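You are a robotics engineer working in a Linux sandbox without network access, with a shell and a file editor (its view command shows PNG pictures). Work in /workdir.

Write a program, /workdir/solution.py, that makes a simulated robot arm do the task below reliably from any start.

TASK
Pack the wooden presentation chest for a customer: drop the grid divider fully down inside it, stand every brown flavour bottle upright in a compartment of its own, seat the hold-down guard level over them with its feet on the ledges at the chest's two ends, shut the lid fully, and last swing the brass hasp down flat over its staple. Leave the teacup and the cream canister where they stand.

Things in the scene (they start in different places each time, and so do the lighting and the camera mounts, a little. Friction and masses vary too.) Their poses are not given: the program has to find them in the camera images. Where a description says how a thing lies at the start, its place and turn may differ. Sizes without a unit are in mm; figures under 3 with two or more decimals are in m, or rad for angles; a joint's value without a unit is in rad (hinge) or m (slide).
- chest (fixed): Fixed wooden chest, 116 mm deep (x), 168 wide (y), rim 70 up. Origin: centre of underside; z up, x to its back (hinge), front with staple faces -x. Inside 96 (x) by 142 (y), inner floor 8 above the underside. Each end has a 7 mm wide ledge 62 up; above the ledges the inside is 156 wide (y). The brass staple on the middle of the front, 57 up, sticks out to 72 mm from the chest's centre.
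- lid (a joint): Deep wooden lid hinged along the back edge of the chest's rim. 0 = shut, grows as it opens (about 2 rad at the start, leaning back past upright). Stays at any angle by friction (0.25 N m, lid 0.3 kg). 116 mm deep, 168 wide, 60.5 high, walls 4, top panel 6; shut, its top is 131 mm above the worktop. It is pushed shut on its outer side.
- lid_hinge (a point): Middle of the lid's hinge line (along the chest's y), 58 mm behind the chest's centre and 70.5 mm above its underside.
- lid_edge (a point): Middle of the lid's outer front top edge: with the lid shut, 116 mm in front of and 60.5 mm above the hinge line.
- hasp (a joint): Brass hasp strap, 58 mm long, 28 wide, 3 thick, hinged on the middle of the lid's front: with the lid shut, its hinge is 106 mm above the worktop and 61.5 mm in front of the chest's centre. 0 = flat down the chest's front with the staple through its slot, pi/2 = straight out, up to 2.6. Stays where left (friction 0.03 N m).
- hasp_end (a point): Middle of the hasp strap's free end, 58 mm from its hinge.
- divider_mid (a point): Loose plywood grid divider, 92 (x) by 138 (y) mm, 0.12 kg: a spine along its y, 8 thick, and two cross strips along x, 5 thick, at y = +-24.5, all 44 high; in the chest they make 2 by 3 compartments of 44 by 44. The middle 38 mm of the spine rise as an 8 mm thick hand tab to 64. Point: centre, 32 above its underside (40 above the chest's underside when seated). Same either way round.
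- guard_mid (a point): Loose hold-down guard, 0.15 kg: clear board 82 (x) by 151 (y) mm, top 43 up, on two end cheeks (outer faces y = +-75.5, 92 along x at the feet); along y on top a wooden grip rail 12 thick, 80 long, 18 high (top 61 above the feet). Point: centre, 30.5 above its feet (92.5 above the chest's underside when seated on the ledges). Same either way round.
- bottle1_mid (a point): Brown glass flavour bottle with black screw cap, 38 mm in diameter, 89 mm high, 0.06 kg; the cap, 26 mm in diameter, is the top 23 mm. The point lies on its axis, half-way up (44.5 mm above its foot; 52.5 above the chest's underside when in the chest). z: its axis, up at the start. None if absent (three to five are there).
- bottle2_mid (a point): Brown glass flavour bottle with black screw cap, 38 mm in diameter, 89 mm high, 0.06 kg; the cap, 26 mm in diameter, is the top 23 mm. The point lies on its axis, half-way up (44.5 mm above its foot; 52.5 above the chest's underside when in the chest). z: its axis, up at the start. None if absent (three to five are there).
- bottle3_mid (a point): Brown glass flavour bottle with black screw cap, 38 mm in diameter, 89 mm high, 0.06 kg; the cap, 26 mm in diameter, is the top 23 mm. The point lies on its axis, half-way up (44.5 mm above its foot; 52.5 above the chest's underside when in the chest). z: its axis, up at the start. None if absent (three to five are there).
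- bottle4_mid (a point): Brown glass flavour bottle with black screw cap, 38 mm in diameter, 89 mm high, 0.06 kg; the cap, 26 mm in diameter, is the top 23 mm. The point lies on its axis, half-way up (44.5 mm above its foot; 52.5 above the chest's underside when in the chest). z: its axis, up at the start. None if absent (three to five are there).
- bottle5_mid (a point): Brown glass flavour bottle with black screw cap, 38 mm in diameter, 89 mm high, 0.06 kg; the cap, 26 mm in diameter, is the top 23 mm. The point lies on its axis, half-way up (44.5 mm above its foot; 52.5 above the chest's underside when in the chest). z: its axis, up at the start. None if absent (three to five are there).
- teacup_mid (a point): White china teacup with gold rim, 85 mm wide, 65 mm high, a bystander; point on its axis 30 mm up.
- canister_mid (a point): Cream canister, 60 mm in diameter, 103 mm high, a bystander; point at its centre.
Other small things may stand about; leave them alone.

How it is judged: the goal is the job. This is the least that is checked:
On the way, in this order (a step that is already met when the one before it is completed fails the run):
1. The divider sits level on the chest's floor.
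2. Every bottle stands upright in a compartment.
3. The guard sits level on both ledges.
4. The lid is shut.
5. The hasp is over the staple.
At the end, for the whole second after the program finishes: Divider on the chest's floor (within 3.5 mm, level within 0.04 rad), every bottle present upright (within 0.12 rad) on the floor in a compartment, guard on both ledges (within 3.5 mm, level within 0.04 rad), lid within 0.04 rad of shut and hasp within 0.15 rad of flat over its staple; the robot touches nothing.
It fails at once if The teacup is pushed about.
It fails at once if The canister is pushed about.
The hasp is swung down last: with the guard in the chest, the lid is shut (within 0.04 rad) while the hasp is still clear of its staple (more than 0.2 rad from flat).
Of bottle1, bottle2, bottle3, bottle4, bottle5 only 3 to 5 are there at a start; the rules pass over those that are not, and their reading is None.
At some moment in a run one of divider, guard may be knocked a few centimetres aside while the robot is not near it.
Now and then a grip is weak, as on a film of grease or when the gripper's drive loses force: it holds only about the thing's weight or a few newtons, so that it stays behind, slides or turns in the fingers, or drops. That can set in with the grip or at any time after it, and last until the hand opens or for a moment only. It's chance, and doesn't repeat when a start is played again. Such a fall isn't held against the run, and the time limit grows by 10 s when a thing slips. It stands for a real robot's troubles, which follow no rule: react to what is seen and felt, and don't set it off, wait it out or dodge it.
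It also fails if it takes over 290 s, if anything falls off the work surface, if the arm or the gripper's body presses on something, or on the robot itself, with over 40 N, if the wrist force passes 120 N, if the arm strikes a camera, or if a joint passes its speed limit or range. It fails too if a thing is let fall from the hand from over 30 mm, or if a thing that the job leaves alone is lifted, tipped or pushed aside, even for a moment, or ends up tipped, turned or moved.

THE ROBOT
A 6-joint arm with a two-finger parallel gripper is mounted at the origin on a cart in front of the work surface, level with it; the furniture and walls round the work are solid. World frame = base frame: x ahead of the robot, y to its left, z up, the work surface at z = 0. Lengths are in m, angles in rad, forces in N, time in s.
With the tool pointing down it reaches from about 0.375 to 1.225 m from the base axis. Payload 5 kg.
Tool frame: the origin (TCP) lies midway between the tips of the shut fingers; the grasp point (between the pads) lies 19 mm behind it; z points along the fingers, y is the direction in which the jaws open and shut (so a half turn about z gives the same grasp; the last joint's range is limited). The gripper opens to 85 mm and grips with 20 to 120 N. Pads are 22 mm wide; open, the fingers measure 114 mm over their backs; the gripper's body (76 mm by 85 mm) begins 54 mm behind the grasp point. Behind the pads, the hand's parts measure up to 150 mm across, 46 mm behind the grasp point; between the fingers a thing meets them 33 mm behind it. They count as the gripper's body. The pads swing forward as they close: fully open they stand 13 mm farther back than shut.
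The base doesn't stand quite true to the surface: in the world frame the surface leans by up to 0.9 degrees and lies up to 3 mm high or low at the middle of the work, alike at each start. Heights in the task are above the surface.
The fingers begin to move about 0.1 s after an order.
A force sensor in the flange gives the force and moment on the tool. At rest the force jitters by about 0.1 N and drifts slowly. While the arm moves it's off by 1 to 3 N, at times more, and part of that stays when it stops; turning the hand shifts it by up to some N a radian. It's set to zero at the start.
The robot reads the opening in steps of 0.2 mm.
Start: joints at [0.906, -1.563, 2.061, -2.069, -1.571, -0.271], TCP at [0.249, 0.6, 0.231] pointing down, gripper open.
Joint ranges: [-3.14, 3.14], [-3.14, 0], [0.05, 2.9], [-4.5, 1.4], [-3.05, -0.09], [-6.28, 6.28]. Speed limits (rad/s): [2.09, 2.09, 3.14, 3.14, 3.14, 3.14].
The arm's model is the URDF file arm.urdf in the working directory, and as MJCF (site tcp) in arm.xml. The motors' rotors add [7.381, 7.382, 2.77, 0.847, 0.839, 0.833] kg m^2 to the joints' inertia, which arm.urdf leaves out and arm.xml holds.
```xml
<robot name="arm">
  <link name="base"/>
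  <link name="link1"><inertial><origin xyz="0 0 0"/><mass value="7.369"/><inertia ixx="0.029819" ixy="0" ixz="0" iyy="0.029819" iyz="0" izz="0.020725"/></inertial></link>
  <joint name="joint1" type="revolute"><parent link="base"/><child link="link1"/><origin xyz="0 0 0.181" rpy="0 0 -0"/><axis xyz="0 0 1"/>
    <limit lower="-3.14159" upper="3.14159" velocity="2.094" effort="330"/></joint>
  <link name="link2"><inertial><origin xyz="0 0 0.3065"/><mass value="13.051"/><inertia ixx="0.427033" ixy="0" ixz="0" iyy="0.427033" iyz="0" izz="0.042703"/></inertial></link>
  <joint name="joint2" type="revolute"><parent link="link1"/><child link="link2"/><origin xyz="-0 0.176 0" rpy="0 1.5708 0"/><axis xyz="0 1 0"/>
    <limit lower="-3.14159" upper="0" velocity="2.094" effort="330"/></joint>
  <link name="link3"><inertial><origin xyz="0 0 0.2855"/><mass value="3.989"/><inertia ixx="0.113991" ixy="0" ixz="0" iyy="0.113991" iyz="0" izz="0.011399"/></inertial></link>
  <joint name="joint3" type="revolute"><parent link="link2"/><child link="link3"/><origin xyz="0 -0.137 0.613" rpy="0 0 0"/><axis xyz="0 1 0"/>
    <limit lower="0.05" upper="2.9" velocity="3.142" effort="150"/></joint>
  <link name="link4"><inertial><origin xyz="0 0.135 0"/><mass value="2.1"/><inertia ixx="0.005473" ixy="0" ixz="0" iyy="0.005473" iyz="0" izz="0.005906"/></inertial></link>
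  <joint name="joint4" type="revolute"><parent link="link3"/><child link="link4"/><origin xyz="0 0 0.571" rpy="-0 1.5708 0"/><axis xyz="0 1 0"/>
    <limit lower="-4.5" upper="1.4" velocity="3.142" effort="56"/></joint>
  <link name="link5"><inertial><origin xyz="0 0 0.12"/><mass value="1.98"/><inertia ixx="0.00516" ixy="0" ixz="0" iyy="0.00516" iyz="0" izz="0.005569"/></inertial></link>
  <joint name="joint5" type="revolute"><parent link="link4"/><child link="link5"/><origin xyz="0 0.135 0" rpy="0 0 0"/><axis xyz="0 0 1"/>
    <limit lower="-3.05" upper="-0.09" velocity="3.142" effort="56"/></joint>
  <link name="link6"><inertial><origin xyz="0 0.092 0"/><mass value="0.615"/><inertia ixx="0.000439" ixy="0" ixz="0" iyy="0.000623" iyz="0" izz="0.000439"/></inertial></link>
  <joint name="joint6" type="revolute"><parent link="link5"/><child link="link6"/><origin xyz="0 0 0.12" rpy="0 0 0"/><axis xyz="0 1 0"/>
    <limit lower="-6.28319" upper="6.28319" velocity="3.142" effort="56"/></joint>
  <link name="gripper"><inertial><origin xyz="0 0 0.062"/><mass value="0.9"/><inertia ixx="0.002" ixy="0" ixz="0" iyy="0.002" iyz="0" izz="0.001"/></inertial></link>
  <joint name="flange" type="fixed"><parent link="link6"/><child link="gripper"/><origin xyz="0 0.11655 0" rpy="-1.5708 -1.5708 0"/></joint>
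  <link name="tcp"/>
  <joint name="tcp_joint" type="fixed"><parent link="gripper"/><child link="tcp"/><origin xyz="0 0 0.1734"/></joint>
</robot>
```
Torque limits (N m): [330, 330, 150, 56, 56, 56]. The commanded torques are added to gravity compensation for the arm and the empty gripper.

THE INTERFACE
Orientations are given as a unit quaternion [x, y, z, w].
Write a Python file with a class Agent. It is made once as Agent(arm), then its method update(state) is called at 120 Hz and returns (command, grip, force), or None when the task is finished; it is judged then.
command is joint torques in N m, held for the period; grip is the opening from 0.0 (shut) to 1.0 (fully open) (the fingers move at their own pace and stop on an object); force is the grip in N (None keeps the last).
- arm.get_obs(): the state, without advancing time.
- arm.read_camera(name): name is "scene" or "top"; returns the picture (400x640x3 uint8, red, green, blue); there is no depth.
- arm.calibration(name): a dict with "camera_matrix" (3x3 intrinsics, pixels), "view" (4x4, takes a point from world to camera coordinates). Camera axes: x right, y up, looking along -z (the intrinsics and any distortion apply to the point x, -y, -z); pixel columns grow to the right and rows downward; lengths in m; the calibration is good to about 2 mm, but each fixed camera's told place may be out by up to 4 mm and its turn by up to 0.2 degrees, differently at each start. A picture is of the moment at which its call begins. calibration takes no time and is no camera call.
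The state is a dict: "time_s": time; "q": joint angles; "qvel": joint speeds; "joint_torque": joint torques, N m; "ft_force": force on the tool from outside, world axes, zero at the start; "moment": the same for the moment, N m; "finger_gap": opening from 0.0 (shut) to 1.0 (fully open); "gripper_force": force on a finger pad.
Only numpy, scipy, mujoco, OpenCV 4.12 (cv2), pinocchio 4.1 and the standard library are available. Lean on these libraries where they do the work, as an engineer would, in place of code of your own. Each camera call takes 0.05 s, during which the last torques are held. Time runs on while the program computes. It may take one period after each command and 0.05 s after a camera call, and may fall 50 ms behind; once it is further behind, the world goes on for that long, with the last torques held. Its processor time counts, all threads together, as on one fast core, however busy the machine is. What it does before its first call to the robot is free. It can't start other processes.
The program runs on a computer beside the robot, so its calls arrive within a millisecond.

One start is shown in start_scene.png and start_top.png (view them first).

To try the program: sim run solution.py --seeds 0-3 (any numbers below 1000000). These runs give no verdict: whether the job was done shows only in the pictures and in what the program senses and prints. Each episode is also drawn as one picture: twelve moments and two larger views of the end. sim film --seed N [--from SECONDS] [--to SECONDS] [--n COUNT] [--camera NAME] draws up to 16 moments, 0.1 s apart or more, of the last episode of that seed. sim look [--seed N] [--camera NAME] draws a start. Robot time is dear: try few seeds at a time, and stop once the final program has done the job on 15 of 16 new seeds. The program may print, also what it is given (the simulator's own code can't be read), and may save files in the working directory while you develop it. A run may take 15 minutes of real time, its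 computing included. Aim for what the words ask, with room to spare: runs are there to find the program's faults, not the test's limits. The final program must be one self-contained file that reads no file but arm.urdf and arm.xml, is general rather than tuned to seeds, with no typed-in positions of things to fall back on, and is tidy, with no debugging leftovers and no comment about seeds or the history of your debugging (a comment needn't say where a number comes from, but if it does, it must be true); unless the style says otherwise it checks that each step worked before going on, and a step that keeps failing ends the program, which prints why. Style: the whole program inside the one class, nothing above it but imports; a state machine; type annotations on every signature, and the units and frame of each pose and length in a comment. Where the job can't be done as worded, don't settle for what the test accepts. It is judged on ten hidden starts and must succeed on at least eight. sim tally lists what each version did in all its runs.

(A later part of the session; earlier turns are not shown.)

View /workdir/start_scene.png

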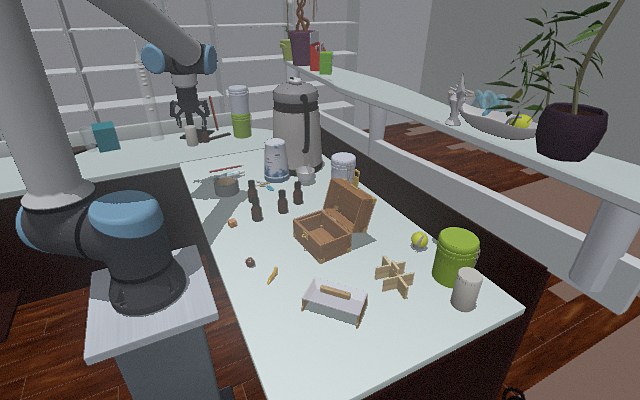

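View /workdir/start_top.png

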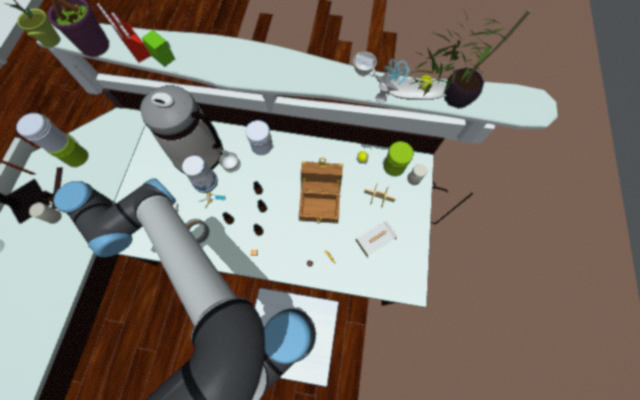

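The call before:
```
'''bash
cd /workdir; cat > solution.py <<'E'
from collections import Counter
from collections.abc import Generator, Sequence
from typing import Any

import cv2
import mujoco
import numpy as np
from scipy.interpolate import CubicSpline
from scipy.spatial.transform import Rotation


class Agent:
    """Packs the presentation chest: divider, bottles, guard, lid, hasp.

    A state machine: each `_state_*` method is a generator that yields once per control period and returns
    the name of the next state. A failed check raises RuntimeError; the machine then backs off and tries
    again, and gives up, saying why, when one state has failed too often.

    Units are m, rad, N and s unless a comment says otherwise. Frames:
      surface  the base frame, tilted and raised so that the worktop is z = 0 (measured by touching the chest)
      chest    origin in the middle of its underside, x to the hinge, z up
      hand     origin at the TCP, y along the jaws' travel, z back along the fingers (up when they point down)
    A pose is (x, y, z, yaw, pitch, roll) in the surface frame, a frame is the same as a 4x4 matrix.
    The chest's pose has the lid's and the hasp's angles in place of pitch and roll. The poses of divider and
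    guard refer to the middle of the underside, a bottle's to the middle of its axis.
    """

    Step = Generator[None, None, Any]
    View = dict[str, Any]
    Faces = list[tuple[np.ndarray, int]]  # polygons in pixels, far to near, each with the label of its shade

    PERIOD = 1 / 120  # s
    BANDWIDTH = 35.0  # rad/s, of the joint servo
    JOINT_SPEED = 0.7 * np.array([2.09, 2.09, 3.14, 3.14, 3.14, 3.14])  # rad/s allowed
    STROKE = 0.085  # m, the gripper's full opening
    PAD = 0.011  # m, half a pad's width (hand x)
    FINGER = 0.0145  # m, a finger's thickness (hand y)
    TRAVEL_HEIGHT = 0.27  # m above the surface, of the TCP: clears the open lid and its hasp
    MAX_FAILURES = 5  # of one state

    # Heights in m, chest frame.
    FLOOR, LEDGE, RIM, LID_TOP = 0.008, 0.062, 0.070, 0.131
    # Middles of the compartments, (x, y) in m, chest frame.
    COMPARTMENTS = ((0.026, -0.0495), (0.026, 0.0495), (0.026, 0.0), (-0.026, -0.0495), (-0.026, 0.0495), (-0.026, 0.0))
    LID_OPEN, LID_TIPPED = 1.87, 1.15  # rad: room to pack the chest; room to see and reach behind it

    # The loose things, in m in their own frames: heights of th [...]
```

```text
0 4 t 1.1 0.2 0.8 minscore 0.63 maxlevel 0.24 mincontr 0.75 maxside 0.46 rej [0.382 0.762 0.493 0.218 0.094 0.65 ] []
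1 5 t 1.1 0.2 0.8 minscore 0.59 maxlevel 0.23 mincontr 0.41 maxside 0.25 rej [ 0.405  0.654 -0.355  0.538  0.197  1.005] []
2 5 t 1.0 0.2 0.8 minscore 0.57 maxlevel 0.23 mincontr 0.41 maxside 0.25 rej [0.363 0.762 0.498 0.178 0.08  0.497] []
3 5 t 1.1 0.2 0.8 minscore 0.53 maxlevel 0.28 mincontr 0.71 maxside 0.36 rej [0.424 0.753 0.494 0.22  0.098 0.623] []
4 4 t 1.0 0.2 0.7 minscore 0.56 maxlevel 0.25 mincontr 0.57 maxside 0.46 rej [0.408 0.737 0.484 0.226 0.078 0.681] []
5 3 t 1.1 0.1 0.7 minscore 0.56 maxlevel 0.29 mincontr 0.70 maxside 0.42 rej [0.439 0.734 0.481 0.23  0.105 0.734] []
6 4 t 0.8 0.2 0.7 minscore 0.47 maxlevel 0.36 mincontr 0.63 maxside 0.33 rej [0.41  0.754 0.496 0.294 0.076 0.602] []
7 5 t 0.8 0.2 0.8 minscore 0.57 maxlevel 0.26 mincontr 0.73 maxside 0.30 rej [ 0.364  0.694 -0.419  0.489  0.274  0.724] []
8 3 t 1.0 0.2 0.8 minscore 0.59 maxlevel 0.25 mincontr 0.55 maxside 0.32 rej [0.381 0.763 0.495 0.237 0.027 0.741] []
9 4 t 1.2 0.2 0.8 minscore 0.34 maxlevel 0.49 mincontr 0.20 maxside 0.53 rej [0.408 0.759 0.499 0.213 0.082 0.592] [array([ 0.669, -0.389])]
10 3 t 1.1 0.1 0.8 minscore 0.46 maxlevel 0.38 mincontr 0.61 maxside 0.52 rej [0.408 0.759 0.497 0.328 0.089 0.801] []
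11 3 t 1.3 0.2 0.8 minscore 0.66 maxlevel 0.18 mincontr 0.48 maxside 0.19 rej [0.401 0.735 0.484 0.249 0.058 0.654] []
12 2 t 1.3 0.1 0.8 minscore 0.63 maxlevel 0.25 mincontr 0.67 maxside 0.46 rej [ 0.407  0.663 -0.401  0.525  0.157  0.671] []
13 5 t 1.1 0.2 0.8 minscore 0.48 maxlevel 0.36 mincontr 0.35 maxside 0.18 rej [0.416 0.759 0.499 0.296 0.085 0.691] []
14 5 t 1.1 0.2 0.8 minscore 0.58 maxlevel 0.26 mincontr 0.72 maxside 0.40 rej [0.495 0.738 0.488 0.261 0.12  0.83 ] []
15 3 t 1.1 0.2 0.8 minscore 0.46 maxlevel 0.40 mincontr 0.60 maxside 0.18 rej [ 0.376  0.891 -0.488  0.21   0.     0.088] []
16 5 t 1.1 0.2 0.8 minscore 0.55 maxlevel 0.27 mincontr 0.72 maxside 0.18 rej [ 0.416  0.658 -0.356  0.525  0.232  0.655] []
17 4 t 1.1 0.2 0.8 minscore 0.53 maxlevel 0.34 mincontr 0.65 maxside 0.25 rej [ 0.348  0.641 -0.395  0.521  0.21   0.622] []
18 5 t 1.4 0.2 0.8 minscore 0.57 maxlevel 0.25 mincontr 0.40 maxside 0.28 rej [0.352 0.795 0.52  0.176 0.038 0.554] []
19 5 t 1.1 0.2 0.8 minscore 0.42 maxlevel 0.38 mincontr 0.26 maxside 0.21 rej [0.396 0.752 0.503 0.283 0.071 0.607] []
20 4 t 1.3 0.2 0.8 minscore 0.60 maxlevel 0.23 mincontr 0.40 maxside 0.24 rej [ 0.289  0.637 -0.255  0.509  0.167  0.981] []
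21 4 t 0.9 0.2 0.8 minscore 0.41 maxlevel 0.39 mincontr 0.43 maxside 0.41 rej [ 0.359  0.669 -0.35   0.494  0.114  0.624] []
22 4 t 1.0 0.2 0.8 minscore 0.58 maxlevel 0.25 mincontr 0.74 maxside 0.38 rej [0.406 0.754 0.495 0.189 0.091 0.646] []
23 5 t 1.1 0.2 0.8 minscore 0.63 maxlevel 0.22 mincontr 0.50 maxside 0.45 rej [0.372 0.755 0.486 0.186 0.116 0.736] []
100 5 t 1.1 0.2 0.8 minscore 0.30 maxlevel 0.54 mincontr 0.14 maxside 0.47 rej [0.309 0.752 0.485 0.325 0.04  0.525] [array([ 0.645, -0.355])]
104 4 t 1.1 0.2 0.7 minscore 0.60 maxlevel 0.26 mincontr 0.73 maxside 0.19 rej [0.64  0.648 0.186 0.266 0.729 0.579] []
106 3 t 1.4 0.2 0.8 minscore 0.67 maxlevel 0.23 mincontr 0.42 maxside 0.51 rej [0.618 0.483 0.289 0.224 0.649 0.565] []
108 5 t 1.3 0.1 0.8 minscore 0.59 maxlevel 0.24 mincontr 0.38 maxside 0.15 rej [0.359 0.757 0.492 0.162 0.096 0.458] []
110 5 t 1.3 0.2 0.8 minscore 0.66 maxlevel 0.22 mincontr 0.45 maxside 0.22 rej [0.426 0.751 0.491 0.199 0.113 0.6  ] []
111 5 t 1.3 0.2 0.8 minscore 0.59 maxlevel 0.24 mincontr 0.45 maxside 0.21 rej [0.432 0.753 0.49  0.238 0.153 0.624] []
115 3 t 0.9 0.1 0.8 minscore 0.33 maxlevel 0.48 mincontr 0.50 maxside 0.31 rej [0.399 0.75  0.489 0.182 0.075 0.463] []
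121 5 t 1.2 0.2 0.7 minscore 0.49 maxlevel 0.33 mincontr 0.33 maxside 0.24 rej [0.308 0.757 0.489 0.292 0.064 0.528] []
123 3 t 0.8 0.1 0.6 minscore 0.65 maxlevel 0.26 mincontr 0.47 maxside 0.16 rej [0.391 0.742 0.492 0.277 0.046 0.651] []
128 3 t 0.7 0.1 0.6 minscore 0.55 maxlevel 0.23 mincontr 0.30 maxside 0.15 rej [0.364 0.741 0.49  0.218 0.117 0.677] []
133 4 t 0.9 0.1 0.6 minscore 0.44 maxlevel 0.36 mincontr 0.38 maxside 0.23 rej [ 0.282  0.67  -0.316  0.557  0.123  0.744] []
138 4 t 0.9 0.1 0.6 minscore 0.38 maxlevel 0.43 mincontr 0.22 maxside 0.17 rej [0.329 0.795 0.522 0.334 0.053 0.631] []
140 3 t 0.9 0.1 0.6 minscore 0.66 maxlevel 0.21 mincontr 0.47 maxside 0.31 rej [0.445 0.752 0.496 0.231 0.104 0.715] []
141 5 t 0.7 0.1 0.6 minscore 0.55 maxlevel 0.25 mincontr 0.36 maxside 0.21 rej [0.407 0.756 0.493 0.318 0.05  0.742] []
146 5 t 0.8 0.2 0.6 minscore 0.50 maxlevel 0.31 mincontr 0.22 maxside 0.44 rej [ 0.401  0.672 -0.431  0.464  0.059  0.598] []
150 5 t 0.8 0.1 0.6 minscore 0.51 maxlevel 0.25 mincontr 0.60 maxside 0.37 rej [0.413 0.757 0.489 0.183 0.095 0.605] []
151 5 t 0.9 0.1 0.6 minscore 0.38 maxlevel 0.39 mincontr 0.32 maxside 0.37 rej [0.322 0.753 0.5   0.324 0.062 1.057] []
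155 2 t 0.7 0.1 0.6 minscore 0.59 maxlevel 0.24 mincontr 0.72 maxside 0.18 rej [0.436 0.756 0.498 0.172 0.09  0.315] []
the guard does not stand on the worktop
157 3 t 0.9 0.1 0.7 minscore 0.59 maxlevel 0.28 mincontr 0.71 maxside 0.46 rej [0.391 0.756 0.488 0.204 0.096 0.487] []
159 3 t 1.0 0.2 0.8 minscore 0.59 maxlevel 0.27 mincontr 0.72 maxside 0.36 rej [ 0.369  0.678 -0.383  0.465  0.312  0.678] []
```

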